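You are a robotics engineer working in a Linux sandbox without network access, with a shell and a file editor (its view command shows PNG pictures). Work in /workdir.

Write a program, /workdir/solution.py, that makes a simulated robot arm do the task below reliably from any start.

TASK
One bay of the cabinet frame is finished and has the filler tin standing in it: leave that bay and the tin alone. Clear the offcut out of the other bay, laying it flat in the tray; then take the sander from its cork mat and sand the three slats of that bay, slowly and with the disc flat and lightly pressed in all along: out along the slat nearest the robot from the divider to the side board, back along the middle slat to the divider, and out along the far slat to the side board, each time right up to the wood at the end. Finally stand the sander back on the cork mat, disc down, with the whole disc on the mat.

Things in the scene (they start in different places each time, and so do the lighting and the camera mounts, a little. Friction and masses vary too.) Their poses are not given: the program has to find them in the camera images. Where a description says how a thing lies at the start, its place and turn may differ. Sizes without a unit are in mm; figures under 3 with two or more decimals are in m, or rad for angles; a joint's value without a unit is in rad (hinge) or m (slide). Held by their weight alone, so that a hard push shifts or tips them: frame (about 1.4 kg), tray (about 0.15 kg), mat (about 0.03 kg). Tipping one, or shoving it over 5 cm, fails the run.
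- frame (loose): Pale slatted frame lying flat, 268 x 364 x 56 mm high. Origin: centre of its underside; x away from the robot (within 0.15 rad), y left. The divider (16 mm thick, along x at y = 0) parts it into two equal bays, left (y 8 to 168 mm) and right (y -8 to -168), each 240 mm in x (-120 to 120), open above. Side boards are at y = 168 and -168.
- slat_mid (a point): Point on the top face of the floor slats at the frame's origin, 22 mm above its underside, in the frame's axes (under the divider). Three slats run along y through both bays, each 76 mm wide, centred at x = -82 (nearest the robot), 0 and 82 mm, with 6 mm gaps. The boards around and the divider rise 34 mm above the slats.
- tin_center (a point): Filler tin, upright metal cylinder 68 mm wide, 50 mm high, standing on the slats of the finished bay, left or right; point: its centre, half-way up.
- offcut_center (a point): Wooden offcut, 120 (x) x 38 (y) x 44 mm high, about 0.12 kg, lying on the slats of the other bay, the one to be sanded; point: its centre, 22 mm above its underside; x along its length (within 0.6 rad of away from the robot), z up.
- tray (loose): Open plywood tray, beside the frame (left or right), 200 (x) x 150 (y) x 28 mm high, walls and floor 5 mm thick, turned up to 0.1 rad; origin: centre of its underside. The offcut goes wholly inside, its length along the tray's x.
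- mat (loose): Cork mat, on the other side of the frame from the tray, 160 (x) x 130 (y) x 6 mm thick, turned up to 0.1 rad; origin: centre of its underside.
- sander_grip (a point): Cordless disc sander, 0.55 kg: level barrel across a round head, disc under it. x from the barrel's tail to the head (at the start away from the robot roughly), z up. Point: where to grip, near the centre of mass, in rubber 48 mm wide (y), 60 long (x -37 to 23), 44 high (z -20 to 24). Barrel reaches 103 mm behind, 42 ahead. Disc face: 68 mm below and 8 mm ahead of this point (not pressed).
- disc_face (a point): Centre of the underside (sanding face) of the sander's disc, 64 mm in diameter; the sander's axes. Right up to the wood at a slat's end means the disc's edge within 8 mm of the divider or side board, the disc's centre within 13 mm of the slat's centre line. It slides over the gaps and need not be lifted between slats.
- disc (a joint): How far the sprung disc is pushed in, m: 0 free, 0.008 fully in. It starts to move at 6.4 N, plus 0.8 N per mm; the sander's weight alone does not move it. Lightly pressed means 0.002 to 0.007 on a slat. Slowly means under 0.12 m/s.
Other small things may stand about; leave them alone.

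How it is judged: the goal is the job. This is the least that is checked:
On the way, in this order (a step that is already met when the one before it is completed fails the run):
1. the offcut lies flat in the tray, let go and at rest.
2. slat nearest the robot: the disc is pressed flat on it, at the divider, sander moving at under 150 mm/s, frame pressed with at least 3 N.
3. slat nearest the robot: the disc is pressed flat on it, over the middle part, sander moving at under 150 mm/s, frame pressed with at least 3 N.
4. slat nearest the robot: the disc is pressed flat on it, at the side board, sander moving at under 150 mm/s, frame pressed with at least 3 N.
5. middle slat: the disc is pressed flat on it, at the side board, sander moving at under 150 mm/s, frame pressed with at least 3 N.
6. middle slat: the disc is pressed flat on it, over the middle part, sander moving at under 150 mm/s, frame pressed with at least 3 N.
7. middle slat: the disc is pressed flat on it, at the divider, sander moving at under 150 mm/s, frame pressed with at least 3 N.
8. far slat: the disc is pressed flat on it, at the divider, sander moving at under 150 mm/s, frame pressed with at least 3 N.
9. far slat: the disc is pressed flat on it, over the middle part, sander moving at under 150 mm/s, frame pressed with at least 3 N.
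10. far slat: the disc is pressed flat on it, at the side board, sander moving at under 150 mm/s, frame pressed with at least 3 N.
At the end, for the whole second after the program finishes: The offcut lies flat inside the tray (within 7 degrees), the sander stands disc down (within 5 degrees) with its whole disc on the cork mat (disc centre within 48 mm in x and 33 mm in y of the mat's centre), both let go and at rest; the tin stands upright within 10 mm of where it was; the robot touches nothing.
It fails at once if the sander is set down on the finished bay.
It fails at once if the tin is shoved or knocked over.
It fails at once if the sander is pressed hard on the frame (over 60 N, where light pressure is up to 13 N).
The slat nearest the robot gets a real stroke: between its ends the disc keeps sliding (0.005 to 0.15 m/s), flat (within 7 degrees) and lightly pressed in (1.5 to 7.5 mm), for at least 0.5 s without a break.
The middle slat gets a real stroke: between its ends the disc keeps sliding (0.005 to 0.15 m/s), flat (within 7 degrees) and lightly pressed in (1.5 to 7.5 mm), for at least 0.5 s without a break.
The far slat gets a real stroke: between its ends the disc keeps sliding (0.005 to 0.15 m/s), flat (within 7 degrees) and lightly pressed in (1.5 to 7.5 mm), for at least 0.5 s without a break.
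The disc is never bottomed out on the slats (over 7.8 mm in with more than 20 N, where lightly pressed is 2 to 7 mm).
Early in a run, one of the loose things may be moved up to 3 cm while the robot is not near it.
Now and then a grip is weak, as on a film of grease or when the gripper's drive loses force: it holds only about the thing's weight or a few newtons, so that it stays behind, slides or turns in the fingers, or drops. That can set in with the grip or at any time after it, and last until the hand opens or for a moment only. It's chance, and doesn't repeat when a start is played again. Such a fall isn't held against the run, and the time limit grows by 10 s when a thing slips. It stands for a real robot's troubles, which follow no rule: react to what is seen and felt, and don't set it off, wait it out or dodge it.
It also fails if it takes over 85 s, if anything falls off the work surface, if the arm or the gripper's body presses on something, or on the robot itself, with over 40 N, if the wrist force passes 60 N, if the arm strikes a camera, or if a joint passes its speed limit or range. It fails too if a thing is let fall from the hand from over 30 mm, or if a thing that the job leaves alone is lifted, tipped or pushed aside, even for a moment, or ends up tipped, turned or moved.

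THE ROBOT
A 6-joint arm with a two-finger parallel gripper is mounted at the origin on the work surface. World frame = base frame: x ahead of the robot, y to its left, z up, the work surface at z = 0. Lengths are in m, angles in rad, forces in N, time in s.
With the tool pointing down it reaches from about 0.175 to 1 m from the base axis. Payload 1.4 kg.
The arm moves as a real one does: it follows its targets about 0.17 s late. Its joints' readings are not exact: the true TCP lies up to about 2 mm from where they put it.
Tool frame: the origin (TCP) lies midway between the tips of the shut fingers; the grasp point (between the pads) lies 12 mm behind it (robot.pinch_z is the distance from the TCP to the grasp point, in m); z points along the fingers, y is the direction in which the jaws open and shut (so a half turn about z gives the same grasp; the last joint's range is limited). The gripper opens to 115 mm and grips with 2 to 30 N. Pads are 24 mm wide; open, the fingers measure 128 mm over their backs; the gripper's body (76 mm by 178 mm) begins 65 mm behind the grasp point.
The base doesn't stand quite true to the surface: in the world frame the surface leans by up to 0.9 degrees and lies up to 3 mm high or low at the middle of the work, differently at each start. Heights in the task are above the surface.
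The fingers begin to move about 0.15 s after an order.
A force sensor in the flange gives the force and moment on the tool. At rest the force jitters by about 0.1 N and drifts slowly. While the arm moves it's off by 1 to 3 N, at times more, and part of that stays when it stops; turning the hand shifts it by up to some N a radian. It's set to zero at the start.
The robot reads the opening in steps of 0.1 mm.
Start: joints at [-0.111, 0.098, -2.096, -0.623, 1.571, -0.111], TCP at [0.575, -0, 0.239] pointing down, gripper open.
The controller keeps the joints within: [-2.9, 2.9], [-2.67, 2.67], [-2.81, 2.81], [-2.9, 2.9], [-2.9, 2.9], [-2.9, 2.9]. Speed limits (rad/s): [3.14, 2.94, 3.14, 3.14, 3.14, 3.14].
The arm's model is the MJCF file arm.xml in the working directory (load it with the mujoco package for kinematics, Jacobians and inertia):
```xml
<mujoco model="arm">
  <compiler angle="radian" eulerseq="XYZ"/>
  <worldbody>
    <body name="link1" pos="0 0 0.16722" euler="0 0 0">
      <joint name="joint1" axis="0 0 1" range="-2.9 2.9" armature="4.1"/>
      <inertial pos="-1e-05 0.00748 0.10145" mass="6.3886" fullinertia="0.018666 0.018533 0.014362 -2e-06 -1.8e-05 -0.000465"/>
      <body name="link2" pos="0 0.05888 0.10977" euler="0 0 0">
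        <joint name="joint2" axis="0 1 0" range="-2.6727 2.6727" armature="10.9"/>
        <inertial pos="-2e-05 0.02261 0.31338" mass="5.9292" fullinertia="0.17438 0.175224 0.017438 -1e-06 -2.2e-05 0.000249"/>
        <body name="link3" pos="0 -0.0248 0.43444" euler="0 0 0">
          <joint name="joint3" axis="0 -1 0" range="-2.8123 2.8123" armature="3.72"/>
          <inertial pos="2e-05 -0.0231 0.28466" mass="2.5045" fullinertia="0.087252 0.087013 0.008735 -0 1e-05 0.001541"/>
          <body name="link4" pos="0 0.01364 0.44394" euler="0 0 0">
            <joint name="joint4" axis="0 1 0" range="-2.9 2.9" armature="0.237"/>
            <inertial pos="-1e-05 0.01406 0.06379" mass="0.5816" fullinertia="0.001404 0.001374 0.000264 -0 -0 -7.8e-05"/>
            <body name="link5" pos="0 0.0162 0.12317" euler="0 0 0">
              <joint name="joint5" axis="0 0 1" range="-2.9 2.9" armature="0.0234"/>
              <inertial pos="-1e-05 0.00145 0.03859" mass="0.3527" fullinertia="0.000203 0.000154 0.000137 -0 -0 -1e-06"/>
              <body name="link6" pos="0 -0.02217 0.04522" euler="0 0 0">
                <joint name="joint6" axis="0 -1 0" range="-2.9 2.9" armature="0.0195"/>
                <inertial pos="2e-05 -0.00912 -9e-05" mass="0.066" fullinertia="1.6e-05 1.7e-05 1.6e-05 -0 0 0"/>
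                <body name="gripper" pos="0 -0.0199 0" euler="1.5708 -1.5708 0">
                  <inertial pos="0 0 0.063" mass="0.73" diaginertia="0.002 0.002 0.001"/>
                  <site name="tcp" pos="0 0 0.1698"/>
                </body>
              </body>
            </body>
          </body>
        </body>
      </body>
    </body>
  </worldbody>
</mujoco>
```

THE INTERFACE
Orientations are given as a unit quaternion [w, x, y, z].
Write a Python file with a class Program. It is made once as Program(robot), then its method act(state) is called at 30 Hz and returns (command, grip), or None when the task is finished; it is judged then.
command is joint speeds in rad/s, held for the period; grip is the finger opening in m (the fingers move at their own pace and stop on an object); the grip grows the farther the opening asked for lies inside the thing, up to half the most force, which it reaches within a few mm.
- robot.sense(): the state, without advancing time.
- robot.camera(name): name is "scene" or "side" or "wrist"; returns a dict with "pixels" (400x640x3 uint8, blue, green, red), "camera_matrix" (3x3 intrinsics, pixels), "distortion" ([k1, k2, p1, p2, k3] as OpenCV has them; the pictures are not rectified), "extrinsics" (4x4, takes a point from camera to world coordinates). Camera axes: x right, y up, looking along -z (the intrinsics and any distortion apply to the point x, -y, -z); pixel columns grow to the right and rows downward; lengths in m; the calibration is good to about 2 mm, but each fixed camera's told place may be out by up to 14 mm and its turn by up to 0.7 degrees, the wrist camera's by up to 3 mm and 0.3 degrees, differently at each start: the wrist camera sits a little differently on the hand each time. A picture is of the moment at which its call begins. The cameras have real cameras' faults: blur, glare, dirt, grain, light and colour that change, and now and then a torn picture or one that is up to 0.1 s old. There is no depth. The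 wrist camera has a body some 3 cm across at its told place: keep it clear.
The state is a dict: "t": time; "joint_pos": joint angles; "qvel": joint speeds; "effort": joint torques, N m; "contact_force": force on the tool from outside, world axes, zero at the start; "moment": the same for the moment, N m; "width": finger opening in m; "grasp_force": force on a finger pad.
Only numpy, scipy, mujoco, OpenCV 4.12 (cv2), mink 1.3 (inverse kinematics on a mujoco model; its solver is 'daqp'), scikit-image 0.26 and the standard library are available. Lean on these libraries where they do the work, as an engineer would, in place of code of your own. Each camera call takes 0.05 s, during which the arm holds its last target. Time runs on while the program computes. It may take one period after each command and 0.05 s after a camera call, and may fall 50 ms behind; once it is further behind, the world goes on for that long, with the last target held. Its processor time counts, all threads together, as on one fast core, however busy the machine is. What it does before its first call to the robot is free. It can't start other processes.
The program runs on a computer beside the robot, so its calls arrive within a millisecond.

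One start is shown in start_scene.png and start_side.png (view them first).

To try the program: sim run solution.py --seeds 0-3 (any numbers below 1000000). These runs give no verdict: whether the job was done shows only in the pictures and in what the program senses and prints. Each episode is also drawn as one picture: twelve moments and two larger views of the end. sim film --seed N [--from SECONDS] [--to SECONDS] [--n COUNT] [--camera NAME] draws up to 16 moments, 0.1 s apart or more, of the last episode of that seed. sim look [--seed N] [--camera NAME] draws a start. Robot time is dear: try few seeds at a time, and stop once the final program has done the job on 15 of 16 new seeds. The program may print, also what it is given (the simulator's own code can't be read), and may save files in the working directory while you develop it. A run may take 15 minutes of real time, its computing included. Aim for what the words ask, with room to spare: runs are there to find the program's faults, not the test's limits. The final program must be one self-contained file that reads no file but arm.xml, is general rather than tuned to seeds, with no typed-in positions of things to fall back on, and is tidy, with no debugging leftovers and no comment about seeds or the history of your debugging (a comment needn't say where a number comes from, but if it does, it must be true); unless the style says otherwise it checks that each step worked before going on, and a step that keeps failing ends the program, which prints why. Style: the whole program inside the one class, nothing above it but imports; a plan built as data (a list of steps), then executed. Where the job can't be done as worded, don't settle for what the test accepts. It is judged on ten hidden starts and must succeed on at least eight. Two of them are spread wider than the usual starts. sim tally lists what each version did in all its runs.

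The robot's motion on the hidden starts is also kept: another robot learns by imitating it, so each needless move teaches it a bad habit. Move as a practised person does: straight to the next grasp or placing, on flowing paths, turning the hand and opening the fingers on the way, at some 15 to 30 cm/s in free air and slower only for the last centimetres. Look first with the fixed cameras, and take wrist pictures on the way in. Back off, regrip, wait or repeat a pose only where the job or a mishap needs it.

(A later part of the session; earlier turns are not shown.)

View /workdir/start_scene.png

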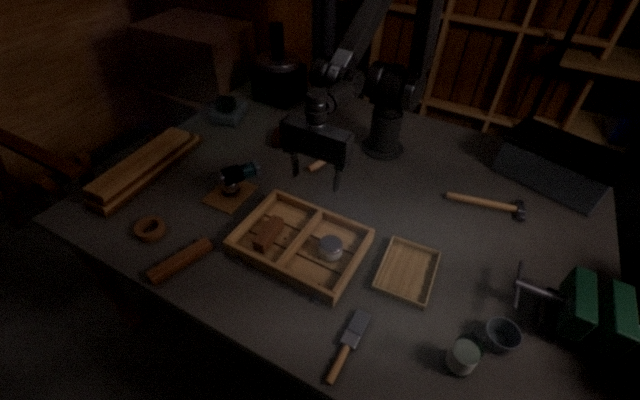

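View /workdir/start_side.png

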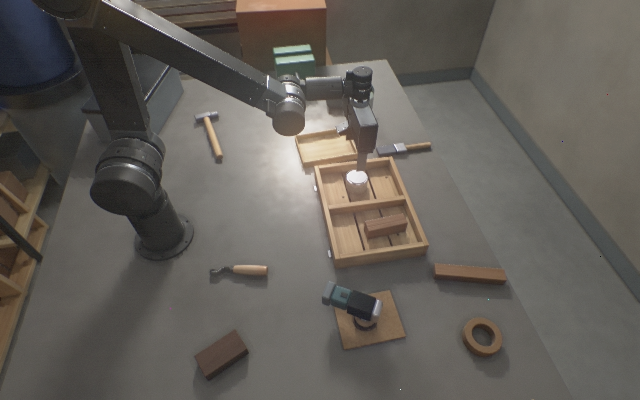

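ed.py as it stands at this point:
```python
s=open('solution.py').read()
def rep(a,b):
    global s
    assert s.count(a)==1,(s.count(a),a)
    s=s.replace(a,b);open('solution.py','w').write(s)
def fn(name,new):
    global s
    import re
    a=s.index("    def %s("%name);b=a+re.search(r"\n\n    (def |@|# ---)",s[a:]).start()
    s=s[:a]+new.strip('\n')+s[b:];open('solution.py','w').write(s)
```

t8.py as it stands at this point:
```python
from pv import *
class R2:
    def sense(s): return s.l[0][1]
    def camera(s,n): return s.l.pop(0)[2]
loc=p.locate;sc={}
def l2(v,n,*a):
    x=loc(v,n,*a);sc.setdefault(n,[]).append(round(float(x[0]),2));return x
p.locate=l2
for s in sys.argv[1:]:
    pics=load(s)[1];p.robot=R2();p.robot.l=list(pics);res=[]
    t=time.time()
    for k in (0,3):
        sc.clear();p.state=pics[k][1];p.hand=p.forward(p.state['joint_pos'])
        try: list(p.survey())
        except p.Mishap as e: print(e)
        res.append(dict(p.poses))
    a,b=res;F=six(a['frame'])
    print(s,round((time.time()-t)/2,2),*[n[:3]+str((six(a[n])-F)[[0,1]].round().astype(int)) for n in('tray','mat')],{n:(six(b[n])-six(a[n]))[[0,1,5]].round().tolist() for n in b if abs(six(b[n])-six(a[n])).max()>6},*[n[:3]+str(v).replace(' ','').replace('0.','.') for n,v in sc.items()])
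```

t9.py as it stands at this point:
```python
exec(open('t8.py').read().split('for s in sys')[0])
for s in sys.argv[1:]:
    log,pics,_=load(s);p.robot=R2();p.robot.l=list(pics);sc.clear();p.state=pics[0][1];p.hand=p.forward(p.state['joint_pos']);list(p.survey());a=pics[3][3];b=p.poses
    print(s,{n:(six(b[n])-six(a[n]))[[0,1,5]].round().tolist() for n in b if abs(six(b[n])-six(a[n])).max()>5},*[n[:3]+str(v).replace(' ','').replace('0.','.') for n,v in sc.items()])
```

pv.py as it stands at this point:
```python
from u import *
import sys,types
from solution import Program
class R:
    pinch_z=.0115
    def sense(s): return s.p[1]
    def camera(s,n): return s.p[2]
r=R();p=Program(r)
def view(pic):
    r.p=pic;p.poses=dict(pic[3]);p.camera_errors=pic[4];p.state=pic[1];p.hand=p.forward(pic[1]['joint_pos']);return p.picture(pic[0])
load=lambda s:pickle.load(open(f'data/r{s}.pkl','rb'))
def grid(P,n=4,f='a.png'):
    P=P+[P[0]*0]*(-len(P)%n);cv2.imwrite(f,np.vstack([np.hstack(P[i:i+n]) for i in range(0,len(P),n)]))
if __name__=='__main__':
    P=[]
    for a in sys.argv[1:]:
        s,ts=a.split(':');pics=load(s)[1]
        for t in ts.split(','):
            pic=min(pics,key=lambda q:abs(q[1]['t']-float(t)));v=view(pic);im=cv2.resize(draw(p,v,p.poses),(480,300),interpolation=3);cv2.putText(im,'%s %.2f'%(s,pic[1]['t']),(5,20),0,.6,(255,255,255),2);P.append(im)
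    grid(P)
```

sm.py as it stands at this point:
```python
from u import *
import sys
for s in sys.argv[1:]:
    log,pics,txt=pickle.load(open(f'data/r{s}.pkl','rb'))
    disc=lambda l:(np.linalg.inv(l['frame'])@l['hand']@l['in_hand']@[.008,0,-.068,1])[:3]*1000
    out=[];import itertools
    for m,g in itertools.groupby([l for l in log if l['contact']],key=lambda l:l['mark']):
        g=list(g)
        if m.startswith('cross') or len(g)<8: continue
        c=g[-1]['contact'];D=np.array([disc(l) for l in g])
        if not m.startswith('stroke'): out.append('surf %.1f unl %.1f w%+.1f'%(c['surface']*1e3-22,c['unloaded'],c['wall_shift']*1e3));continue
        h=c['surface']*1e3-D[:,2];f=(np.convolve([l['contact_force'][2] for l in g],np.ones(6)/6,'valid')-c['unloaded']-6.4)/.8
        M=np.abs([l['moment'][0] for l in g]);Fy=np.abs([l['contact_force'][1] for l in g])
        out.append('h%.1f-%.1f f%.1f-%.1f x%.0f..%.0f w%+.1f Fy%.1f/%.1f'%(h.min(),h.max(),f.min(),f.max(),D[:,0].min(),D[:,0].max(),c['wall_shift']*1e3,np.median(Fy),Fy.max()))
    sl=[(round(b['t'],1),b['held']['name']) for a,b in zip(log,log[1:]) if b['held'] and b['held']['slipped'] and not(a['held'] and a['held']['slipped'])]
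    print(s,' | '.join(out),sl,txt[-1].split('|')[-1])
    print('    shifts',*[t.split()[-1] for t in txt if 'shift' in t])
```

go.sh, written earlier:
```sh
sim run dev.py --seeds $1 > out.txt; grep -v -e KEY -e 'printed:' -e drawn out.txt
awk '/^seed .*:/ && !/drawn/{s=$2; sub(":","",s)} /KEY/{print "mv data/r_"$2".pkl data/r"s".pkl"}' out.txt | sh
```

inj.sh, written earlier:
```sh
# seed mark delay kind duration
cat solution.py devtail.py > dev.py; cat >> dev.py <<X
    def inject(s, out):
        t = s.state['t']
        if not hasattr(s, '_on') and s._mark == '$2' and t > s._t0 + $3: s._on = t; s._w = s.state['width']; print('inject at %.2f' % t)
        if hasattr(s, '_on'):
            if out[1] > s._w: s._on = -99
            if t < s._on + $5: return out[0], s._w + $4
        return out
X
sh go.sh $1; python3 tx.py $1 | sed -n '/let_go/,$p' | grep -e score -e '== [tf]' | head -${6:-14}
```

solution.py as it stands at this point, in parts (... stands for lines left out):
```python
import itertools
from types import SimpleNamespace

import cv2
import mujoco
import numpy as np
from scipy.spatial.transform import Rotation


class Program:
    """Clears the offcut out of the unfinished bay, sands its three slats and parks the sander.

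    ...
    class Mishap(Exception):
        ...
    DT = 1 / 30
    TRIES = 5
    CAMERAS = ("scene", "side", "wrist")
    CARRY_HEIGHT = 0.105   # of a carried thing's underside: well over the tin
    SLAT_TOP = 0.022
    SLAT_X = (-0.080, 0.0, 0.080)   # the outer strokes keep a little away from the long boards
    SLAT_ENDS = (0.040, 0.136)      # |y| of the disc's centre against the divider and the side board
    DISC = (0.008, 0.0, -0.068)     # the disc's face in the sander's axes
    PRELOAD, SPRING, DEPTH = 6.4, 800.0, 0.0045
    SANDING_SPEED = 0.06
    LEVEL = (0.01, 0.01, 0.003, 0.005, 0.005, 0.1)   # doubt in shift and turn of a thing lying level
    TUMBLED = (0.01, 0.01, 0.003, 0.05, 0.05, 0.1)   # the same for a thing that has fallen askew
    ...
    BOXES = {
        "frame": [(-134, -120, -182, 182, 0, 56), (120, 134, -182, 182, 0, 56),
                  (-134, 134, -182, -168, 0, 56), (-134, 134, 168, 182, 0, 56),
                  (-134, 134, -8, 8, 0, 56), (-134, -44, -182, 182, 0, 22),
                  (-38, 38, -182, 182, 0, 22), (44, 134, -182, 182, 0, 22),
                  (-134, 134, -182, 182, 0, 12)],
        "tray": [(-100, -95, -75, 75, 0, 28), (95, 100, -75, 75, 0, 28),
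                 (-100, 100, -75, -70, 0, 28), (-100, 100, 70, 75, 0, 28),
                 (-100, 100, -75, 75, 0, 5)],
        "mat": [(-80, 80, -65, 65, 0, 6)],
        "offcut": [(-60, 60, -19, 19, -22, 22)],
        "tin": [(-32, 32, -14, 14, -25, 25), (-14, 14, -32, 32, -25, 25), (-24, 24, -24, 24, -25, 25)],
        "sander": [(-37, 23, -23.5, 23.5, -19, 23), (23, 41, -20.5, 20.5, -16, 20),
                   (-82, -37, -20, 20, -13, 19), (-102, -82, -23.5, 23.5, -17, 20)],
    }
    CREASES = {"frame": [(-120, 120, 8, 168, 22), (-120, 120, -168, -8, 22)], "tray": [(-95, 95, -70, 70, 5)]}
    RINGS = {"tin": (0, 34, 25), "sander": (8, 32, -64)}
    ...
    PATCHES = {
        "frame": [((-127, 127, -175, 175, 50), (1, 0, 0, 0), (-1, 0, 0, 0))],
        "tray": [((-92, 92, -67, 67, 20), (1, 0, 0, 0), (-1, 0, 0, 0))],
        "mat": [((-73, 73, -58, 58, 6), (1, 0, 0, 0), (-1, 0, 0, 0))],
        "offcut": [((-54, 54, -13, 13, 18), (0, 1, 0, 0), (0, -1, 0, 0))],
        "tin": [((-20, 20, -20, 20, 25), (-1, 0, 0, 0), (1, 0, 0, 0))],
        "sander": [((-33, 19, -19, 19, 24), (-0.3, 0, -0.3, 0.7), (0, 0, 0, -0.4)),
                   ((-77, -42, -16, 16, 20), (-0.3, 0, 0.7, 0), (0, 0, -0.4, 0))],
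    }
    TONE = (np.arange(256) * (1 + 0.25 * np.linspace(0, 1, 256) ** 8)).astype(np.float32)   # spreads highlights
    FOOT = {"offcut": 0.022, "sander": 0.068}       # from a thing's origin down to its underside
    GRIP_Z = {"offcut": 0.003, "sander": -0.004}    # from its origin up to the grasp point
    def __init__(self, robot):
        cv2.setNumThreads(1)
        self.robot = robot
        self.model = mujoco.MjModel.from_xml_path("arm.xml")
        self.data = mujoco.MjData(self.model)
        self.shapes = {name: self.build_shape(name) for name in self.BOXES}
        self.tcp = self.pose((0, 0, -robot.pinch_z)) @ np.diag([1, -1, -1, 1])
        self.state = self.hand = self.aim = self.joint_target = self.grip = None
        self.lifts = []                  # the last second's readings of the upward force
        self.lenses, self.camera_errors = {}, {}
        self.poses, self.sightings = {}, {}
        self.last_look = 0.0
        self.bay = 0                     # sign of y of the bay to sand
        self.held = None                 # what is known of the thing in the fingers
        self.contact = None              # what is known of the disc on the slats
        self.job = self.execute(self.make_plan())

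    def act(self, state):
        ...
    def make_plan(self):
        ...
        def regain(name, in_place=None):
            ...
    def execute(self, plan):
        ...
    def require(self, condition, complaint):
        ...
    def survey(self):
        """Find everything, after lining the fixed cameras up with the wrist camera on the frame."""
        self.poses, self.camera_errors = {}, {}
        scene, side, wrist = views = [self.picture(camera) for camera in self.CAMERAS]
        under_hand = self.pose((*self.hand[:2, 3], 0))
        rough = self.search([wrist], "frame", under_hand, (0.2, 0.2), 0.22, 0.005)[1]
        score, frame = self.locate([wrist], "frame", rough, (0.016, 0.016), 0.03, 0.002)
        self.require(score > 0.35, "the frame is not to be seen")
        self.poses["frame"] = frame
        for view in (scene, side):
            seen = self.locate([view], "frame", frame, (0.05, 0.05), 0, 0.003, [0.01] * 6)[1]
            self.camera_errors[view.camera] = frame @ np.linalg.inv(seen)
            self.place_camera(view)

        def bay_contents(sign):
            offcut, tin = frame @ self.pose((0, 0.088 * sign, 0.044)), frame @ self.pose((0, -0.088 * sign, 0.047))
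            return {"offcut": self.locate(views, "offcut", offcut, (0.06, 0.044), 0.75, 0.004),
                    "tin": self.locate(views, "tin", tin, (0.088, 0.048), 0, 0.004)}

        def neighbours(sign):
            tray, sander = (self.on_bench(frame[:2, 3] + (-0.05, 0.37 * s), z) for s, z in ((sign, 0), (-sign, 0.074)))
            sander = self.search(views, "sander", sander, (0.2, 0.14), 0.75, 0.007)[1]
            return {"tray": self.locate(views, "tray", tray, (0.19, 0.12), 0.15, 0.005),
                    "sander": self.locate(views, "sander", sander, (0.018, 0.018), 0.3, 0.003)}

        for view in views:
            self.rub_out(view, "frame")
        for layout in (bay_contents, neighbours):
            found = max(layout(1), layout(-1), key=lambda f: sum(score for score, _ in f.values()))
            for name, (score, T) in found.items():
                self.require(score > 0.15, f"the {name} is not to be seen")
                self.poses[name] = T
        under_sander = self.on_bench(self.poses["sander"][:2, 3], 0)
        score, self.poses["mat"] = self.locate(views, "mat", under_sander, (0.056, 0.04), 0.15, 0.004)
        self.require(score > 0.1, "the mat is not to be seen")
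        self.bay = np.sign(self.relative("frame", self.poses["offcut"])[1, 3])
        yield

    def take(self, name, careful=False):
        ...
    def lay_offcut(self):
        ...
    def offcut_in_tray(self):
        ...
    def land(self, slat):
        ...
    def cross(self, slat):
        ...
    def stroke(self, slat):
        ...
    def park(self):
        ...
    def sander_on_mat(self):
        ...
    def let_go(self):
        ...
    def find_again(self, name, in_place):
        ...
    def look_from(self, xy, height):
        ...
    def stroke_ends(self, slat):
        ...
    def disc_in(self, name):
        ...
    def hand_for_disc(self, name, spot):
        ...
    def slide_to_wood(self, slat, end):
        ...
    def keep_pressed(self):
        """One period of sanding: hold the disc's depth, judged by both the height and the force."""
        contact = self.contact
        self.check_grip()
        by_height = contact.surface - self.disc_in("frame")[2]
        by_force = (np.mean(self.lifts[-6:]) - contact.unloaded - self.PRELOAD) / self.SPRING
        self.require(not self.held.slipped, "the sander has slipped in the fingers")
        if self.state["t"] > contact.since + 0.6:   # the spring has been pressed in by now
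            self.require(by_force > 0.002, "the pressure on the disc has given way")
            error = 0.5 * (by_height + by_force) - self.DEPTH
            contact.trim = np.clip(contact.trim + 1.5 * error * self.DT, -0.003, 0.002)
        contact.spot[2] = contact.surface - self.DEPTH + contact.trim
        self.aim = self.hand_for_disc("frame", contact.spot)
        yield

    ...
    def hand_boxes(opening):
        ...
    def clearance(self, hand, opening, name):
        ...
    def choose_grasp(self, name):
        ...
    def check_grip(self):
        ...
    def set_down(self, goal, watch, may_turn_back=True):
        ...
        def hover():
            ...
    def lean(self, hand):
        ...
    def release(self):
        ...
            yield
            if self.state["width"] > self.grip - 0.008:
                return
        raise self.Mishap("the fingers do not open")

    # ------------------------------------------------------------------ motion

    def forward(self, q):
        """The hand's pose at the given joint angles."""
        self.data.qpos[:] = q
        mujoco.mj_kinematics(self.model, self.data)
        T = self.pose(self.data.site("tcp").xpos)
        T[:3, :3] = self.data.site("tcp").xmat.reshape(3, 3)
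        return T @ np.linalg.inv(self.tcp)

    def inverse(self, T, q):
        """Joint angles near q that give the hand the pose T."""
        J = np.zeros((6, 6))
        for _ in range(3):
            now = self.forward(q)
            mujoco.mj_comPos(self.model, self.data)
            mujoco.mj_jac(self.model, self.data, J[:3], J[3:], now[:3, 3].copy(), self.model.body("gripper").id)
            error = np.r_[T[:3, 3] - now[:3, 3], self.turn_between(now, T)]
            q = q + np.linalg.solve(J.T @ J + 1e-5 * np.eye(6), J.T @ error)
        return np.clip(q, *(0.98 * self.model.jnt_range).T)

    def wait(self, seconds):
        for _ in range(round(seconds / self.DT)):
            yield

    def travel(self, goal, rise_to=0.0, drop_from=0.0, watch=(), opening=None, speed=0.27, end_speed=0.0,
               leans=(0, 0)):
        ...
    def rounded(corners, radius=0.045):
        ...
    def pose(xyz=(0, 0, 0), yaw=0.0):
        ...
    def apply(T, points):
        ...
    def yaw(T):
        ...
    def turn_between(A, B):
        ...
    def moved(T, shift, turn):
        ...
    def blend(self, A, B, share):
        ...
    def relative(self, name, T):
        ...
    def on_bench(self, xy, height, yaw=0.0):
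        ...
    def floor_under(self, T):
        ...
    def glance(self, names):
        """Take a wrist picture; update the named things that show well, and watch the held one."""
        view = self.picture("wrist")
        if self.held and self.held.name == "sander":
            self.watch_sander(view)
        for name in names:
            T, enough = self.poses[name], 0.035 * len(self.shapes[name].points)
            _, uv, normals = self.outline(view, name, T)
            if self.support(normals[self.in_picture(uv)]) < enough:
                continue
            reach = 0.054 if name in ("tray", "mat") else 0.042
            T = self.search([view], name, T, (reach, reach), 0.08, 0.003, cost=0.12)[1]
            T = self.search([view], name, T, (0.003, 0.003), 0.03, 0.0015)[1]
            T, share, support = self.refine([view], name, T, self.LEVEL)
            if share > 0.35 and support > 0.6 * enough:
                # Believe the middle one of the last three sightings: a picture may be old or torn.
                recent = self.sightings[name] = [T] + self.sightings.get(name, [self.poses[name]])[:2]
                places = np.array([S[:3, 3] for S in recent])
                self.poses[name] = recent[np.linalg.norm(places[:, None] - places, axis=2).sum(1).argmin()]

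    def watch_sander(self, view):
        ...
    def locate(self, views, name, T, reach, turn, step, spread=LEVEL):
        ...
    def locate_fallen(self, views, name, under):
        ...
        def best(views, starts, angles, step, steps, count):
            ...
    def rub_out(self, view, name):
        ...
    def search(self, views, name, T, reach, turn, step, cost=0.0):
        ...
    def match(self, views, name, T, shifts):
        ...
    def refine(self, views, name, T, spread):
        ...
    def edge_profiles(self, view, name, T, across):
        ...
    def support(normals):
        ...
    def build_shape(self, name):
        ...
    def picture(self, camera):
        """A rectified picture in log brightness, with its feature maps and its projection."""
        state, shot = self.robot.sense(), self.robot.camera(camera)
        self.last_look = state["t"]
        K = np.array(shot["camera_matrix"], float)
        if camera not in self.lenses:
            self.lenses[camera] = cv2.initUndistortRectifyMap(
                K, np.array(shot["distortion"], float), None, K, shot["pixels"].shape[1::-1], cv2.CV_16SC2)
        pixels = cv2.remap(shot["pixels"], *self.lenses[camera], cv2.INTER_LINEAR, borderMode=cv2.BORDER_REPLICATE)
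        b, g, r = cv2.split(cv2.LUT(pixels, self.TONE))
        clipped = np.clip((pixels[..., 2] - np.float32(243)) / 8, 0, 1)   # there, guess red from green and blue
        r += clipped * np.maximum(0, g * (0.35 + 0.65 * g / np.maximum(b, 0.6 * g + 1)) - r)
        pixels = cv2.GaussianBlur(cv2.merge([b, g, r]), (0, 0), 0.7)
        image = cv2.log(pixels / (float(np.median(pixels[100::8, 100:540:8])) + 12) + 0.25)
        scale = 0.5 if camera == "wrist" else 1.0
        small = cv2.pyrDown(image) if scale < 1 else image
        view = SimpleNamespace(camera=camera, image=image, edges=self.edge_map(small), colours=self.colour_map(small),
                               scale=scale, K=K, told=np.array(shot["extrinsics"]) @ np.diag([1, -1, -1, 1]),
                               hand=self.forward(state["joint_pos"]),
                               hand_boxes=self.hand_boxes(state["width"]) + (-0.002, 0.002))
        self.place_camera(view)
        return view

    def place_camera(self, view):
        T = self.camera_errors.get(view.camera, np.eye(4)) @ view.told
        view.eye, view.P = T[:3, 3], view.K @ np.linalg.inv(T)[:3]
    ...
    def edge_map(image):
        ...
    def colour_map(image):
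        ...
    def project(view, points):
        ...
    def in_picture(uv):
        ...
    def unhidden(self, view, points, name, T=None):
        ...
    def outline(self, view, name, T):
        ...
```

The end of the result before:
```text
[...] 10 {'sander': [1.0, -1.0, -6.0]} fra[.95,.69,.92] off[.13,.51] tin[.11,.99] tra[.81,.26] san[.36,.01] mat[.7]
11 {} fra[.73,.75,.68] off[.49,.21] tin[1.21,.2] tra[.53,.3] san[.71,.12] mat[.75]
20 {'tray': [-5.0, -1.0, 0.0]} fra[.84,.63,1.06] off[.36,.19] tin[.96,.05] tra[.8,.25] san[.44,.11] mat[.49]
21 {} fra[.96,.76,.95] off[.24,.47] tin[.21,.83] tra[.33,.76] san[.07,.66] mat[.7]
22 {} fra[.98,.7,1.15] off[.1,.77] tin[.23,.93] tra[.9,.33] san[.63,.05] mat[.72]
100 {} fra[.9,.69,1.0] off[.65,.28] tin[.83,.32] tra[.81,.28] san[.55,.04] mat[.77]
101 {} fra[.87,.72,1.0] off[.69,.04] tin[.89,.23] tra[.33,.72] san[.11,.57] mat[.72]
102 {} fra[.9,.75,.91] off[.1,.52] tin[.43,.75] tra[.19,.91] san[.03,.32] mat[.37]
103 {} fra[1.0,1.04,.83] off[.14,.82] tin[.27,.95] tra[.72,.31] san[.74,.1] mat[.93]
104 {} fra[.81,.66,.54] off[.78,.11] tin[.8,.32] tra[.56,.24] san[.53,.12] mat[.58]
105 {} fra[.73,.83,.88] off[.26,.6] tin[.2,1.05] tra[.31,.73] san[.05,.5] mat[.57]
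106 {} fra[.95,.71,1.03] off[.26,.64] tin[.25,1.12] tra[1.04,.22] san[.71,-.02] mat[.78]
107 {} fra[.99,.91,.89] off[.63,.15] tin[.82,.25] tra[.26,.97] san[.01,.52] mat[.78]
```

```bash
cd /workdir; python3 - <<'E'
from ed import *
rep('''        self.place_camera(view)
        return view
''','''        self.place_camera(view)
        for finger in view.hand_boxes[:-1]:   # the fingers' own edges and colours are no evidence
            corners = scale * self.project(view, self.apply(view.hand, list(itertools.product(*finger))))
            for features in (view.edges, view.colours):
                cv2.fillConvexPoly(features, cv2.convexHull(np.round(corners).astype(np.int32)), (0, 0, 0, 0))
        return view
''')
rep('score > 0.1, "the mat','score > 0.05, "the mat')
E
OMP_NUM_THREADS=1 python3 t8.py $(seq 200 219) | grep "{'"; OMP_NUM_THREADS=1 python3 t9.py A0 A1 A3 6 7 9 10 20 21 102| cut -c1-150;  OMP_NUM_THREADS=1 python3 t5.py A0 6 7 102 104 107 | grep -v None; python3 - <<'E'
from pv import *
P=[]
for s in (206,217):
    pics=load(s)[1];v=view(pics[5]);P+=[pics[5][2]['pixels'],cv2.cvtColor(cv2.resize((v.colours[...,0]*255).astype(np.uint8),(640,400)),8)]
grid(P,2)
E
```

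View /workdir/a.png

```text
200 0.96 tra[-75 339] mat[-126 -347] {'tray': [1.0, -8.0, 0.0]} fra[.51,.62,.88] off[.69,.14] tin[.73,.26] tra[.52,.19] san[.39,.08] mat[.45]
205 0.96 tra[  -5 -350] mat[-40 332] {'tray': [-8.0, 18.0, 0.0]} fra[.65,.65,.93] off[.89,.25] tin[1.09,.22] tra[.36,.68] san[.05,.75] mat[.78]
206 0.92 tra[ -81 -315] mat[-54 321] {'tin': [3.0, -6.0, -0.0]} fra[.63,.66,.75] off[.04,.6] tin[.3,.59] tra[.2,1.02] san[.08,.6] mat[.2]
212 0.9 tra[-108 -316] mat[-113  322] {'mat': [1.0, 7.0, -4.0]} fra[.69,.6,1.01] off[.22,.51] tin[.22,1.07] tra[.24,.71] san[.13,.83] mat[.64]
213 0.95 tra[-93 330] mat[-109 -358] {'tin': [3.0, 6.0, -0.0]} fra[.65,.78,.8] off[.15,.96] tin[.27,.46] tra[.48,.32] san[.7,.11] mat[.72]
215 0.91 tra[-103  339] mat[ -59 -317] {'tray': [-18.0, -16.0, -0.0]} fra[.68,.79,.85] off[.48,.15] tin[.94,.2] tra[.51,.33] san[.97,.11] mat[.9]
217 0.89 tra[ -51 -362] mat[-111  335] {'mat': [-45.0, -45.0, 1.0]} fra[.69,.76,.69] off[.44,.13] tin[.61,.23] tra[.17,.53] san[.08,.52] mat[.34]
218 0.9 tra[ -77 -341] mat[-134  318] {'mat': [-6.0, 0.0, -4.0]} fra[.74,.62,.7] off[.21,.64] tin[.19,.71] tra[.11,.87] san[.09,.44] mat[.41]
A0 {} fra[.72,.77,.82] off[.46,.27] tin[.9,.24] tra[.25,.87] san[.04,.48] mat[.46]
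A1 {} fra[.79,.87,1.05] off[.1,.91] tin[.27,.91] tra[.35,.65] san[.11,1.04] mat[.89]
A3 {} fra[.84,.85,1.16] off[.15,.67] tin[.25,1.02] tra[.34,.73] san[.11,.62] mat[.83]
6 {} fra[.85,.8,.89] off[.51,.21] tin[.92,.22] tra[.75,.34] san[.57,.17] mat[.79]
7 {} fra[.68,.79,.87] off[.62,.18] tin[.61,.27] tra[.19,.81] san[.01,.5] mat[.47]
9 {} fra[.67,.91,.91] off[.18,.44] tin[.21,.9] tra[.27,.74] san[.08,.51] mat[.65]
10 {'sander': [1.0, -1.0, -6.0]} fra[.94,.69,.92] off[.14,.5] tin[.18,.99] tra[.8,.26] san[.36,.05] mat[.7]
20 {'tray': [-5.0, -1.0, 0.0]} fra[.84,.63,1.06] off[.38,.22] tin[.96,.11] tra[.79,.26] san[.44,.06] mat[.49]
21 {} fra[.96,.76,.93] off[.24,.46] tin[.21,.81] tra[.33,.76] san[.07,.66] mat[.69]
102 {} fra[.89,.75,.91] off[.1,.52] tin[.43,.72] tra[.19,.91] san[.01,.32] mat[.37]
A0 ms 44 92
   frame 15 / 17 survey [-2.   0.6 -1.2  0.1] out: []
   offcut 5 / 5 survey [-0.3  0.4  0.2 -0.5] out: []
   tray 4 / 4 survey [-1.  16.7  0.5  0.8] out: [(4.0, [-2.0, 11.0, -1.0, -5.0], 0.55)]
   mat 4 / 4 survey [-2.8  4.3 -0.4 -0.9] out: []
   sander 4 / 4 survey [-5.   5.7  0.5  0.6] out: []
6 ms 34 94
   frame 18 / 18 survey [-1.4  0.2 -1.5  0. ] out: []
   offcut 4 / 5 survey [0.  0.  0.5 0. ] out: []
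   tray 4 / 5 survey [-23.2   0.8  -0.2  -0.3] out: []
   mat 10 / 10 survey [-0.5  0.7  1.2  0.4] out: []
   sander 4 / 4 survey [-1.2  1.  -0.9 -0.9] out: []
7 ms 34 86
   frame 21 / 21 survey [-1.4 -0.4 -0.4  0.1] out: []
   offcut 5 / 5 survey [ 0.3 -0.   2.  -0.4] out: []
   tray 5 / 5 survey [17.   7.2 -0.1 -0.1] out: [(4.1, [14.0, 2.0, 0.0, 3.0], 0.54)]
   mat 12 / 13 survey [-3.7  0.1 -0.9  1.8] out: []
   sander 5 / 6 survey [-2.3 -0.2 -1.1 -2.9] out: [(20.5, [92.0, -179.0, 11.0, -38.0], 0.43)]
102 ms 31 80
   frame 17 / 17 survey [-0.2 -0.4  1.   0. ] out: [(9.0, [6.0, -0.0, -0.0, 3.0], 0.42)]
   offcut 4 / 4 survey [ 0.3  0.2  1.6 -0.6] out: []
   tray 3 / 5 survey [18.1  2.3  0.9  0. ] out: []
   mat 10 / 10 survey [ -8.6 -10.9  -1.7   5.6] out: [(9.0, [0.0, -5.0, 0.0, 2.0], 0.68)]
   sander 4 / 4 survey [-5.5 -5.  -0.1 -0.4] out: []
104 ms 35 86
   frame 19 / 19 survey [ 0.2 -0.5  0.1 -0. ] out: []
   offcut 5 / 5 survey [-0.6  0.8 -0.2 -0.1] out: []
   tray 5 / 5 survey [20.2 13.5  1.6  0.2] out: [(3.5, [22.0, 10.0, 2.0, 1.0], 0.64), (3.8, [24.0, 15.0, -0.0, 0.0], 0.54)]
   mat 10 / 10 survey [ 1.1  4.2  3.7 -1.2] out: []
   sander 5 / 5 survey [ 0.8  1.9  1.1 -1. ] out: [(8.0, [13.0, 33.0, 1.0, 3.0], 0.36)]
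107 ms 35 89
   frame 17 / 17 survey [-0.2 -0.   0.2 -0. ] out: []
   offcut 3 / 5 survey [ 0.5  0.4  1.4 -0. ] out: []
   tray 4 / 4 survey [17.1 22.5 -0.3  0.1] out: [(4.3, [-6.0, -0.0, -0.0, -0.0], 0.69)]
   mat 10 / 10 survey [-3.1 -1.  -2.6  2.6] out: [(25.8, [5.0, 2.0, -0.0, 0.0], 0.88)]
   sander 4 / 4 survey [-3.  -1.   0.1  0.3] out: []
```

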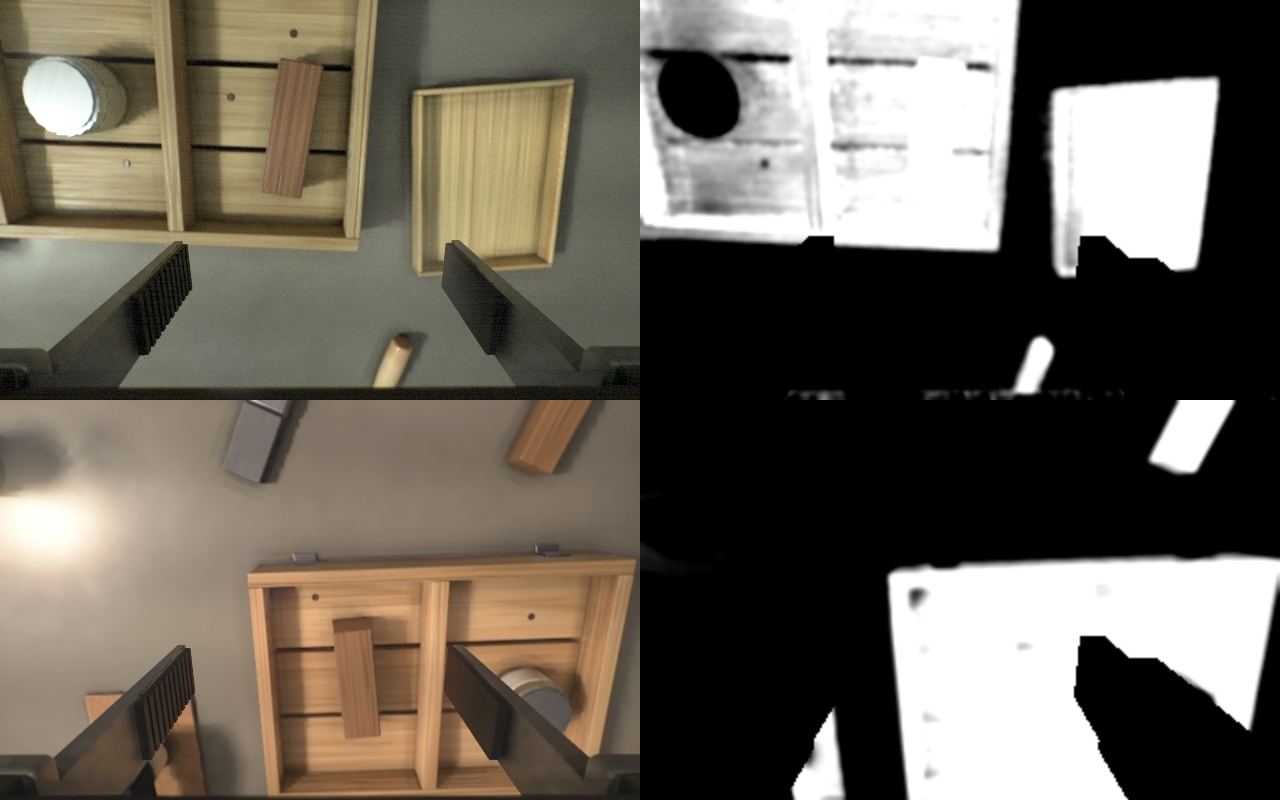

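```bash
cd /workdir; python3 - <<'E'
from ed import *
rep('''self.on_bench(self.poses["sander"][:2, 3], 0)''','''self.on_bench(self.apply(self.poses["sander"], self.DISC)[:2], 0)''')
rep("(0.056, 0.04), 0.15","(0.048, 0.032), 0.15")
rep('''            reach = 0.054 if name in ("tray", "mat") else 0.042
            T = self.search([view], name, T, (reach, reach), 0.08, 0.003, cost=0.12)[1]''','''            step = 0.003 if name in self.FOOT else 0.004
            T = self.search([view], name, T, (13 * step, 13 * step), 0.08, step, cost=0.12)[1]''')
rep("import cv2\n","import cv2\nimport mink\n")
rep('''        self.model = mujoco.MjModel.from_xml_path("arm.xml")
        self.data = mujoco.MjData(self.model)
''','''        self.arm = mink.Configuration(mujoco.MjModel.from_xml_path("arm.xml"))
        self.reach_task = mink.FrameTask("tcp", "site", position_cost=1.0, orientation_cost=0.5)
        self.joint_limits = [mink.ConfigurationLimit(self.arm.model, min_distance_from_limits=0.05)]
''')
fn("forward",'''
    def forward(self, q):
        """The hand's pose at the given joint angles."""
        self.arm.update(np.array(q))
        return self.arm.get_transform_frame_to_world("tcp", "site").as_matrix() @ np.linalg.inv(self.tcp)
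''')
fn("inverse",'''
    def inverse(self, T, q):
        """Joint angles near q that give the hand the pose T."""
        self.arm.update(q)
        self.reach_task.set_target(mink.SE3.from_matrix(T @ self.tcp))
        for _ in range(2):
            speeds = mink.solve_ik(self.arm, [self.reach_task], self.DT, "daqp", damping=1e-5, limits=self.joint_limits)
            self.arm.integrate_inplace(speeds, self.DT)
        return self.arm.q
''')
rep('''by_force > 0.002, "the pressure on the disc has given way"''','''0.002 < by_force < 0.0075, "the disc is no longer lightly pressed in"''')
E
cat solution.py devtail.py > dev.py; sh go.sh 0; python3 sm.py 0; sh inj.sh 4 land0 0.9 -0.0004 5 4; awk 'length>120{print FILENAME":"FNR}' solution.py; wc -l solution.py; sed -n 62,420p solution.py
```

```text
seed 0: ran (29.81 s, 0.78 s of it while the program computed)
  peaks (forces smoothed over 0.04 s; joint_speed as a share of its limit): {'wrist_N': 12.57, 'joint_speed': 0.42}
    Job done.
1 run
0 surf -0.7 unl -4.8 w+0.3 | h4.0-4.7 f3.9-4.9 x-79..-78 w+0.7 Fy2.5/5.7 | h4.3-4.6 f3.7-4.7 x-4..2 w+0.1 Fy2.4/5.3 | h3.9-4.6 f4.1-5.1 x77..82 w+0.2 Fy2.2/5.3 []  0.43 12.6 score 0.74
    shifts 0 1 0 1 1 1 1 0 0 0 1 0 0 1 1 1 1 1 1
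seed 4: ran (29.9 s, 0.82 s of it while the program computed)
  peaks (forces smoothed over 0.04 s; joint_speed as a share of its limit): {'wrist_N': 10.02, 'joint_speed': 0.36}
    inject at 11.85
    Job done.
1 run
863 solution.py
        "sander": [((-33, 19, -19, 19, 24), (-0.3, 0, -0.3, 0.7), (0, 0, 0, -0.4)),
                   ((-77, -42, -16, 16, 20), (-0.3, 0, 0.7, 0), (0, 0, -0.4, 0))],
    }
    TONE = (np.arange(256) * (1 + 0.25 * np.linspace(0, 1, 256) ** 8)).astype(np.float32)   # spreads highlights
    FOOT = {"offcut": 0.022, "sander": 0.068}       # from a thing's origin down to its underside
    GRIP_Z = {"offcut": 0.003, "sander": -0.004}    # from its origin up to the grasp point

    def __init__(self, robot):
        cv2.setNumThreads(1)
        self.robot = robot
        self.arm = mink.Configuration(mujoco.MjModel.from_xml_path("arm.xml"))
        self.reach_task = mink.FrameTask("tcp", "site", position_cost=1.0, orientation_cost=0.5)
        self.joint_limits = [mink.ConfigurationLimit(self.arm.model, min_distance_from_limits=0.05)]
        self.shapes = {name: self.build_shape(name) for name in self.BOXES}
        self.tcp = self.pose((0, 0, -robot.pinch_z)) @ np.diag([1, -1, -1, 1])
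        self.state = self.hand = self.aim = self.joint_target = self.grip = None
        self.lifts = []                  # the last second's readings of the upward force
        self.lenses, self.camera_errors = {}, {}
        self.poses, self.sightings = {}, {}
        self.last_look = 0.0
        self.bay = 0                     # sign of y of the bay to sand
        self.held = None                 # what is known of the thing in the fingers
        self.contact = None              # what is known of the disc on the slats
        self.job = self.execute(self.make_plan())

    def act(self, state):
        self.state = state
        self.hand = self.forward(state["joint_pos"])
        self.lifts = self.lifts[-29:] + [state["contact_force"][2]]
        if self.aim is None:
            self.aim, self.joint_target, self.grip = self.hand, np.array(state["joint_pos"]), state["width"]
        if self.held and state["grasp_force"] > 0:
            self.poses[self.held.name] = self.hand @ self.held.pose
        try:
            next(self.job)
        except StopIteration:
            return None
        speeds = (self.inverse(self.aim, self.joint_target) - self.joint_target) / self.DT
        speeds /= max(1, np.abs(speeds).max() / 2.3)
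        self.joint_target = self.joint_target + speeds * self.DT
        return speeds, self.grip

    # ------------------------------------------------------------------ the plan

    def make_plan(self):
        """Steps as (title, actions, actions for another try); an action is (method, *arguments).

        An action raises Mishap if it fails, and returns True if nothing more is needed for its step."""
        def regain(name, in_place=None):
            return [(self.let_go,), (self.find_again, name, in_place), (self.take, name, True)]

        plan = [
            ("find the things", [(self.survey,)], [(self.survey,)]),
            ("clear the offcut", [(self.take, "offcut"), (self.lay_offcut,)],
             regain("offcut", self.offcut_in_tray) + [(self.lay_offcut,)]),
            ("fetch the sander", [(self.take, "sander"), (self.land, 0)],
             regain("sander") + [(self.land, 0)]),
        ]
        for slat, which in enumerate(("near", "middle", "far")):
            lead_in = [(self.cross, slat)] if slat else []
            plan.append((f"sand the {which} slat", lead_in + [(self.stroke, slat)],
                         regain("sander") + [(self.land, slat), (self.stroke, slat)]))
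        plan.append(("park the sander", [(self.park,)], regain("sander", self.sander_on_mat) + [(self.park,)]))
        return plan

    def execute(self, plan):
        for title, actions, again in plan:
            for attempt in range(self.TRIES):
                try:
                    for action, *arguments in again if attempt else actions:
                        if (yield from action(*arguments)):
                            break
                    break
                except self.Mishap as mishap:
                    print(f"{self.state['t']:.1f} s, {title}: {mishap}")
            else:
                print(f"Stopped: could not {title} in {self.TRIES} tries.")
                return
        print("Job done.")

    def require(self, condition, complaint):
        if not condition:
            raise self.Mishap(complaint)

    # ------------------------------------------------------------------ actions

    def survey(self):
        """Find everything, after lining the fixed cameras up with the wrist camera on the frame."""
        self.poses, self.camera_errors = {}, {}
        scene, side, wrist = views = [self.picture(camera) for camera in self.CAMERAS]
        under_hand = self.pose((*self.hand[:2, 3], 0))
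        rough = self.search([wrist], "frame", under_hand, (0.2, 0.2), 0.22, 0.005)[1]
        score, frame = self.locate([wrist], "frame", rough, (0.016, 0.016), 0.03, 0.002)
        self.require(score > 0.35, "the frame is not to be seen")
        self.poses["frame"] = frame
        for view in (scene, side):
            seen = self.locate([view], "frame", frame, (0.05, 0.05), 0, 0.003, [0.01] * 6)[1]
            self.camera_errors[view.camera] = frame @ np.linalg.inv(seen)
            self.place_camera(view)

        def bay_contents(sign):
            offcut, tin = frame @ self.pose((0, 0.088 * sign, 0.044)), frame @ self.pose((0, -0.088 * sign, 0.047))
            return {"offcut": self.locate(views, "offcut", offcut, (0.06, 0.044), 0.75, 0.004),
                    "tin": self.locate(views, "tin", tin, (0.088, 0.048), 0, 0.004)}

        def neighbours(sign):
            tray, sander = (self.on_bench(frame[:2, 3] + (-0.05, 0.37 * s), z) for s, z in ((sign, 0), (-sign, 0.074)))
            sander = self.search(views, "sander", sander, (0.2, 0.14), 0.75, 0.007)[1]
            return {"tray": self.locate(views, "tray", tray, (0.19, 0.12), 0.15, 0.005),
                    "sander": self.locate(views, "sander", sander, (0.018, 0.018), 0.3, 0.003)}

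        for view in views:
            self.rub_out(view, "frame")
        for layout in (bay_contents, neighbours):
            found = max(layout(1), layout(-1), key=lambda f: sum(score for score, _ in f.values()))
            for name, (score, T) in found.items():
                self.require(score > 0.15, f"the {name} is not to be seen")
                self.poses[name] = T
        under_sander = self.on_bench(self.apply(self.poses["sander"], self.DISC)[:2], 0)
        score, self.poses["mat"] = self.locate(views, "mat", under_sander, (0.048, 0.032), 0.15, 0.004)
        self.require(score > 0.05, "the mat is not to be seen")
        self.bay = np.sign(self.relative("frame", self.poses["offcut"])[1, 3])
        yield

    def take(self, name, careful=False):
        """Go to a thing, following it in the wrist pictures, and grip it."""
        grasp, thickness, opening = self.choose_grasp(name)
        goal = self.poses[name] @ grasp
        over = goal[2, 3] + 0.11
        if np.linalg.norm((goal - self.aim)[:2, 3]) < 0.06:
            over = min(over, self.aim[2, 3])
        along_fingers = max(0, over - goal[2, 3]) * (goal[:3, 2] - (0, 0, 1))
        yield from self.travel(lambda: self.poses[name] @ grasp, over - 0.04, over, ("frame", "mat", name), opening,
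                               speed=0.15 if careful else 0.27, leans=(0, along_fingers))
        self.grip = thickness - 0.015
        gripping = 0
        for _ in range(40):
            yield
            gripping = gripping + 1 if self.state["grasp_force"] > 10 else 0
            if gripping == 2:
                break
        misfit = abs(self.state["width"] - thickness)
        self.require(misfit < 0.008, f"the fingers missed the {name}")
        self.require(gripping, f"the grip on the {name} is weak")
        in_hand = np.linalg.inv(grasp)   # the jaws centre and square the thing; x and z are as seen
        in_hand[[0, 2], 3] = (np.linalg.inv(self.hand) @ self.poses[name])[[0, 2], 3]
        self.held = SimpleNamespace(name=name, pose=in_hand, width=thickness, misfit=misfit, look=None,
                                    slipped=False, borne=True, refuge=None)
        self.sightings.pop(name, None)

    def lay_offcut(self):
        """Lay the offcut in the middle of the tray and see that it lies there."""
        rest = self.pose((0, 0, 0.005 + self.FOOT["offcut"]) - self.held.pose[:3, 3])
        yield from self.set_down(lambda: self.poses["tray"] @ rest, ("tray",))
        high = self.hand[2, 3] - (self.poses["tray"] @ rest)[2, 3]
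        yield from self.release()
        self.require(high < 0.008, "the offcut hung low or askew in the fingers")
        self.glance(("offcut",))
        self.require(self.offcut_in_tray(), "the offcut does not lie flat in the tray")

    def offcut_in_tray(self):
        T = self.relative("tray", self.poses["offcut"])
        corners = self.apply(T, list(itertools.product(*self.shapes["offcut"].boxes[0])))
        return (np.abs(corners) < (0.09, 0.066, 0.058)).all() and abs(T[0, 0]) > 0.98

    def land(self, slat):
        """Press the disc onto a slat near the start of its stroke, and slide it up to the wood there."""
        start, end = self.stroke_ends(slat)
        spot = np.array([0.94 * self.SLAT_X[slat], start + 0.013 * np.sign(end - start), self.SLAT_TOP])
        unloaded = yield from self.set_down(lambda: self.hand_for_disc("frame", spot), ("frame",))
        self.require(not self.held.slipped, "the sander has slipped in the fingers")
        surface = self.disc_in("frame")[2]
        self.require(abs(surface - self.SLAT_TOP) < 0.007, "the disc did not come down on the slat")
        self.contact = SimpleNamespace(spot=spot, surface=surface, unloaded=unloaded, since=self.state["t"],
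                                       trim=-0.001, wall_shift=0.0)
        for _ in range(4):
            yield from self.keep_pressed()
        yield from self.slide_to_wood(slat, start)

    def cross(self, slat):
        """Slide along the wood to the start of the next slat."""
        spot, pace = self.contact.spot, 0.0
        for _ in range(120):
            left = self.SLAT_X[slat] + 0.002 - spot[0]
            pace = min(self.SANDING_SPEED, pace + 0.3 * self.DT, np.sqrt(0.4 * abs(left)))
            spot[0] += min(left, pace * self.DT)
            yield from self.keep_pressed()
            if self.disc_in("frame")[0] > self.SLAT_X[slat] - 0.005:
                return
        raise self.Mishap("the disc is stuck between two slats")

    def stroke(self, slat):
        """Sand one slat; a wrist picture before and after shows whether the sander has stayed put in the fingers."""
        self.glance(())
        yield from self.slide_to_wood(slat, self.stroke_ends(slat)[1])
        self.glance(())
        self.require(not self.held.slipped, "the sander has slipped in the fingers")

    def park(self):
        """Stand the sander in the middle of the mat, lift the hand off it and see that it stands there."""
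        self.contact = None
        yield from self.set_down(lambda: self.hand_for_disc("mat", (0, 0, 0.006)), ("mat",))
        yield from self.release()
        clear = self.pose((0, 0, 0.07)) @ self.aim
        yield from self.travel(lambda: clear)
        standing = self.poses["sander"].copy()
        standing[2, 3] = self.poses["mat"][2, 3] + 0.006 + self.FOOT["sander"]
        score, self.poses["sander"] = self.locate([self.picture("wrist")], "sander", standing, (0.04, 0.04), 0.3, 0.002)
        self.require(score > 0.45 and self.sander_on_mat(), "the sander is not seen standing on the mat")

    def sander_on_mat(self):
        return self.poses["sander"][2, 2] > 0.997 and (np.abs(self.disc_in("mat")[:2]) < (0.04, 0.025)).all()

    def let_go(self):
        """After a mishap, free the hand, first putting back what it still holds aloft."""
        self.contact = None
        if self.held and not self.held.borne:
            refuge = self.held.refuge
            yield from self.set_down(lambda: refuge, (), may_turn_back=False)
        if self.grip < self.state["width"] - 0.002:
            yield from self.release()

    def find_again(self, name, in_place):
        """Find a thing that has left the fingers: standing right under them, or else further off.

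        Returns whether it already is where it belongs, by the test in_place, if one is given."""
        last = self.poses[name]
        self.sightings.clear()
        under = self.on_bench(last[:2, 3], 0, self.yaw(last))
        T = under @ self.pose((0, 0, self.floor_under(last) + self.FOOT[name]))
        standing = np.linalg.norm((last - self.aim)[:2, 3]) < 0.04
        if standing:
            views = yield from self.look_from(self.aim[:2, 3], T[2, 3] + 0.08)
            overall, T = self.locate(views, name, T, (0.045, 0.045), 0.4, 0.003)
            close_up, T = self.locate(views[-1:], name, T, (0.004, 0.004), 0.05, 0.002)
            standing = overall > 0.45 and close_up > 0.65
        if not standing:
            views = yield from self.look_from(last[:2, 3], 0.24)
            for other in ("frame", "tin", "tray", "mat"):   # the fall may have shifted them
                self.poses[other] = self.search(views, other, self.poses[other], (0.03, 0.03), 0.1, 0.003, 0.05)[1]
            for view, other in itertools.product(views, ("frame", "tray")):
                self.rub_out(view, other)
            score, T = self.locate_fallen(views, name, under)
            self.require(score > 0.3, f"the {name} is not to be seen")
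        self.poses[name] = T
        return in_place is not None and in_place()

    def look_from(self, xy, height):
        """Raise the open hand to at least a height over a place, and return a picture from each camera."""
        above = self.on_bench(xy, max(height, self.aim[2, 3] + 0.005), self.yaw(self.aim))
        yield from self.travel(lambda: above, rise_to=above[2, 3] - 0.01, opening=0.11)
        yield from self.wait(0.3)
        return [self.picture(camera) for camera in self.CAMERAS]

    # ------------------------------------------------------------------ sanding

    def stroke_ends(self, slat):
        ends = self.bay * np.array(self.SLAT_ENDS)
        return ends[::-1] if slat % 2 else ends

    def disc_in(self, name):
        """Where the disc's face (not pressed) is in a thing's axes."""
        return self.apply(self.relative(name, self.poses["sander"]), self.DISC)

    def hand_for_disc(self, name, spot):
        """The hand's pose that puts the disc flat at a spot in a thing's axes."""
        return self.poses[name] @ self.pose(np.subtract(spot, self.DISC)) @ np.linalg.inv(self.held.pose)

    def slide_to_wood(self, slat, end):
        """Slide along a slat until the drag on the disc rises against the wood, then ease off it."""
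        contact, spot = self.contact, self.contact.spot
        begin = self.disc_in("frame")[1]
        way, wall = np.sign(end - begin), end + contact.wall_shift
        pace, drags = 0.0, []
        while True:
            pace = min(self.SANDING_SPEED, pace + 0.2 * self.DT, 0.011 + 4 * max(0, way * (wall - spot[1])))
            spot[:2] += 0.15 * (self.SLAT_X[slat] - spot[0]), way * pace * self.DT
            yield from self.keep_pressed()
            y = self.disc_in("frame")[1]
            gap = way * (wall - y)
            self.require(gap > -0.01, "no wood was felt at the slat's end")
            self.require(way * (spot[1] - y) < 0.012 + 0.25 * pace, "the disc is stuck on the slat")
            if way * (y - begin) > 0.002:
                drags.append(-way * self.poses["frame"][:3, 0] @ self.state["moment"])
                if gap < 0.008 and drags[-1] > np.median(drags) + 0.22:
                    break
        contact.wall_shift = y - end
        for _ in range(3):
            spot[1] += 0.6 * (y - way * 0.003 - spot[1])
            yield from self.keep_pressed()

    def keep_pressed(self):
        """One period of sanding: hold the disc's depth, judged by both the height and the force."""
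        contact = self.contact
        self.check_grip()
        by_height = contact.surface - self.disc_in("frame")[2]
        by_force = (np.mean(self.lifts[-6:]) - contact.unloaded - self.PRELOAD) / self.SPRING
        self.require(not self.held.slipped, "the sander has slipped in the fingers")
        if self.state["t"] > contact.since + 0.6:   # the spring has been pressed in by now
            self.require(0.002 < by_force < 0.0075, "the disc is no longer lightly pressed in")
            error = 0.5 * (by_height + by_force) - self.DEPTH
            contact.trim = np.clip(contact.trim + 1.5 * error * self.DT, -0.003, 0.002)
        contact.spot[2] = contact.surface - self.DEPTH + contact.trim
        self.aim = self.hand_for_disc("frame", contact.spot)
        yield

    # ------------------------------------------------------------------ handling

    @staticmethod
    def hand_boxes(opening):
        """Fingers, body and wrist camera as boxes in the hand's axes."""
        w = opening / 2
        finger = np.array([(-0.013, 0.013, w, w + 0.007, -0.012, 0.03), (-0.017, 0.017, w, w + 0.013, 0.02, 0.065)])
        other = finger[:, [0, 1, 3, 2, 4, 5]] * (1, 1, -1, -1, 1, 1)
        return np.vstack([finger, other, (-0.03, 0.02, -0.089, 0.089, 0.065, 0.16)]).reshape(-1, 3, 2)

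    def clearance(self, hand, opening, name):
        """Least distance from the hand at a pose to the bench and to all things but the named one."""
        lattice = np.array(list(itertools.product((0, 0.5, 1), (0, 0.5, 1), np.linspace(0, 1, 6))))
        points = np.vstack([box[:, 0] + lattice * np.ptp(box, axis=1) for box in self.hand_boxes(opening)])
        least = self.apply(self.relative("frame", hand), points)[:, 2].min()
        for other in self.poses.keys() - {name}:
            local, boxes = self.apply(self.relative(other, hand), points)[:, None], self.shapes[other].boxes
            least = min(least, np.maximum(boxes[..., 0] - local, local - boxes[..., 1]).max(2).min())
        return least

    def choose_grasp(self, name):
        """A pose of the hand in a thing's axes that leaves the fingers room, its thickness there, and an opening."""
        T = self.poses[name]
        if name == "offcut":   # any long face may be on top, and either end ahead
            turns, shifts = Rotation.create_group("D4", axis="X").as_rotvec(), (0, 0.02, -0.02, 0.045, -0.045)
        else:   # the hand follows a leaning sander's pitch only so far
            pitch = np.arctan2(T[2, 0], T[2, 2])
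            turns, shifts = [(0, np.clip(pitch - np.clip(pitch, -0.45, 0.45), -0.6, 0.9), 0)], (0,)
        turns = sorted((self.moved(np.eye(4), 0, turn) for turn in turns), key=lambda R: -(T @ R)[2, 2])
        turns = [R for R in turns if (T @ R)[2, 2] > 0.6 and (name == "sander" or (T @ R)[0, 0] >= 0)]
        self.require(turns, f"the {name} has fallen over and cannot be gripped from above")
        options = []
        for x, turn, z, spare in itertools.product(shifts, turns, (0, 0.008, 0.015), (0.034, 0.022, 0.014)):
            grasp = turn @ self.pose((x, 0, self.GRIP_Z[name] + z))
            thickness = np.ptp(self.shapes[name].boxes[0], axis=1) @ np.abs(turn[:3, 1])
            options.append((self.clearance(T @ grasp, thickness + spare, name), grasp, thickness, thickness + spare))
            if options[-1][0] > 0.006:
                break
        room, *choice = max(options, key=lambda option: option[0])
        self.require(room > 0.001, f"there is no room for the fingers beside the {name}")
        return choice

    def check_grip(self):
        held = self.held
        if self.state["width"] < held.width - 0.011:
            self.held = None
            raise self.Mishap(f"the {held.name} slipped out of the fingers")
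        if self.state["grasp_force"] < 8 or abs(self.state["width"] - held.width) > held.misfit + 0.002:
            held.slipped = True

    def set_down(self, goal, watch, may_turn_back=True):
        """Carry the held thing to goal() and lower it until it is borne. Returns the upward force before that."""
        held, start = self.held, self.aim
```

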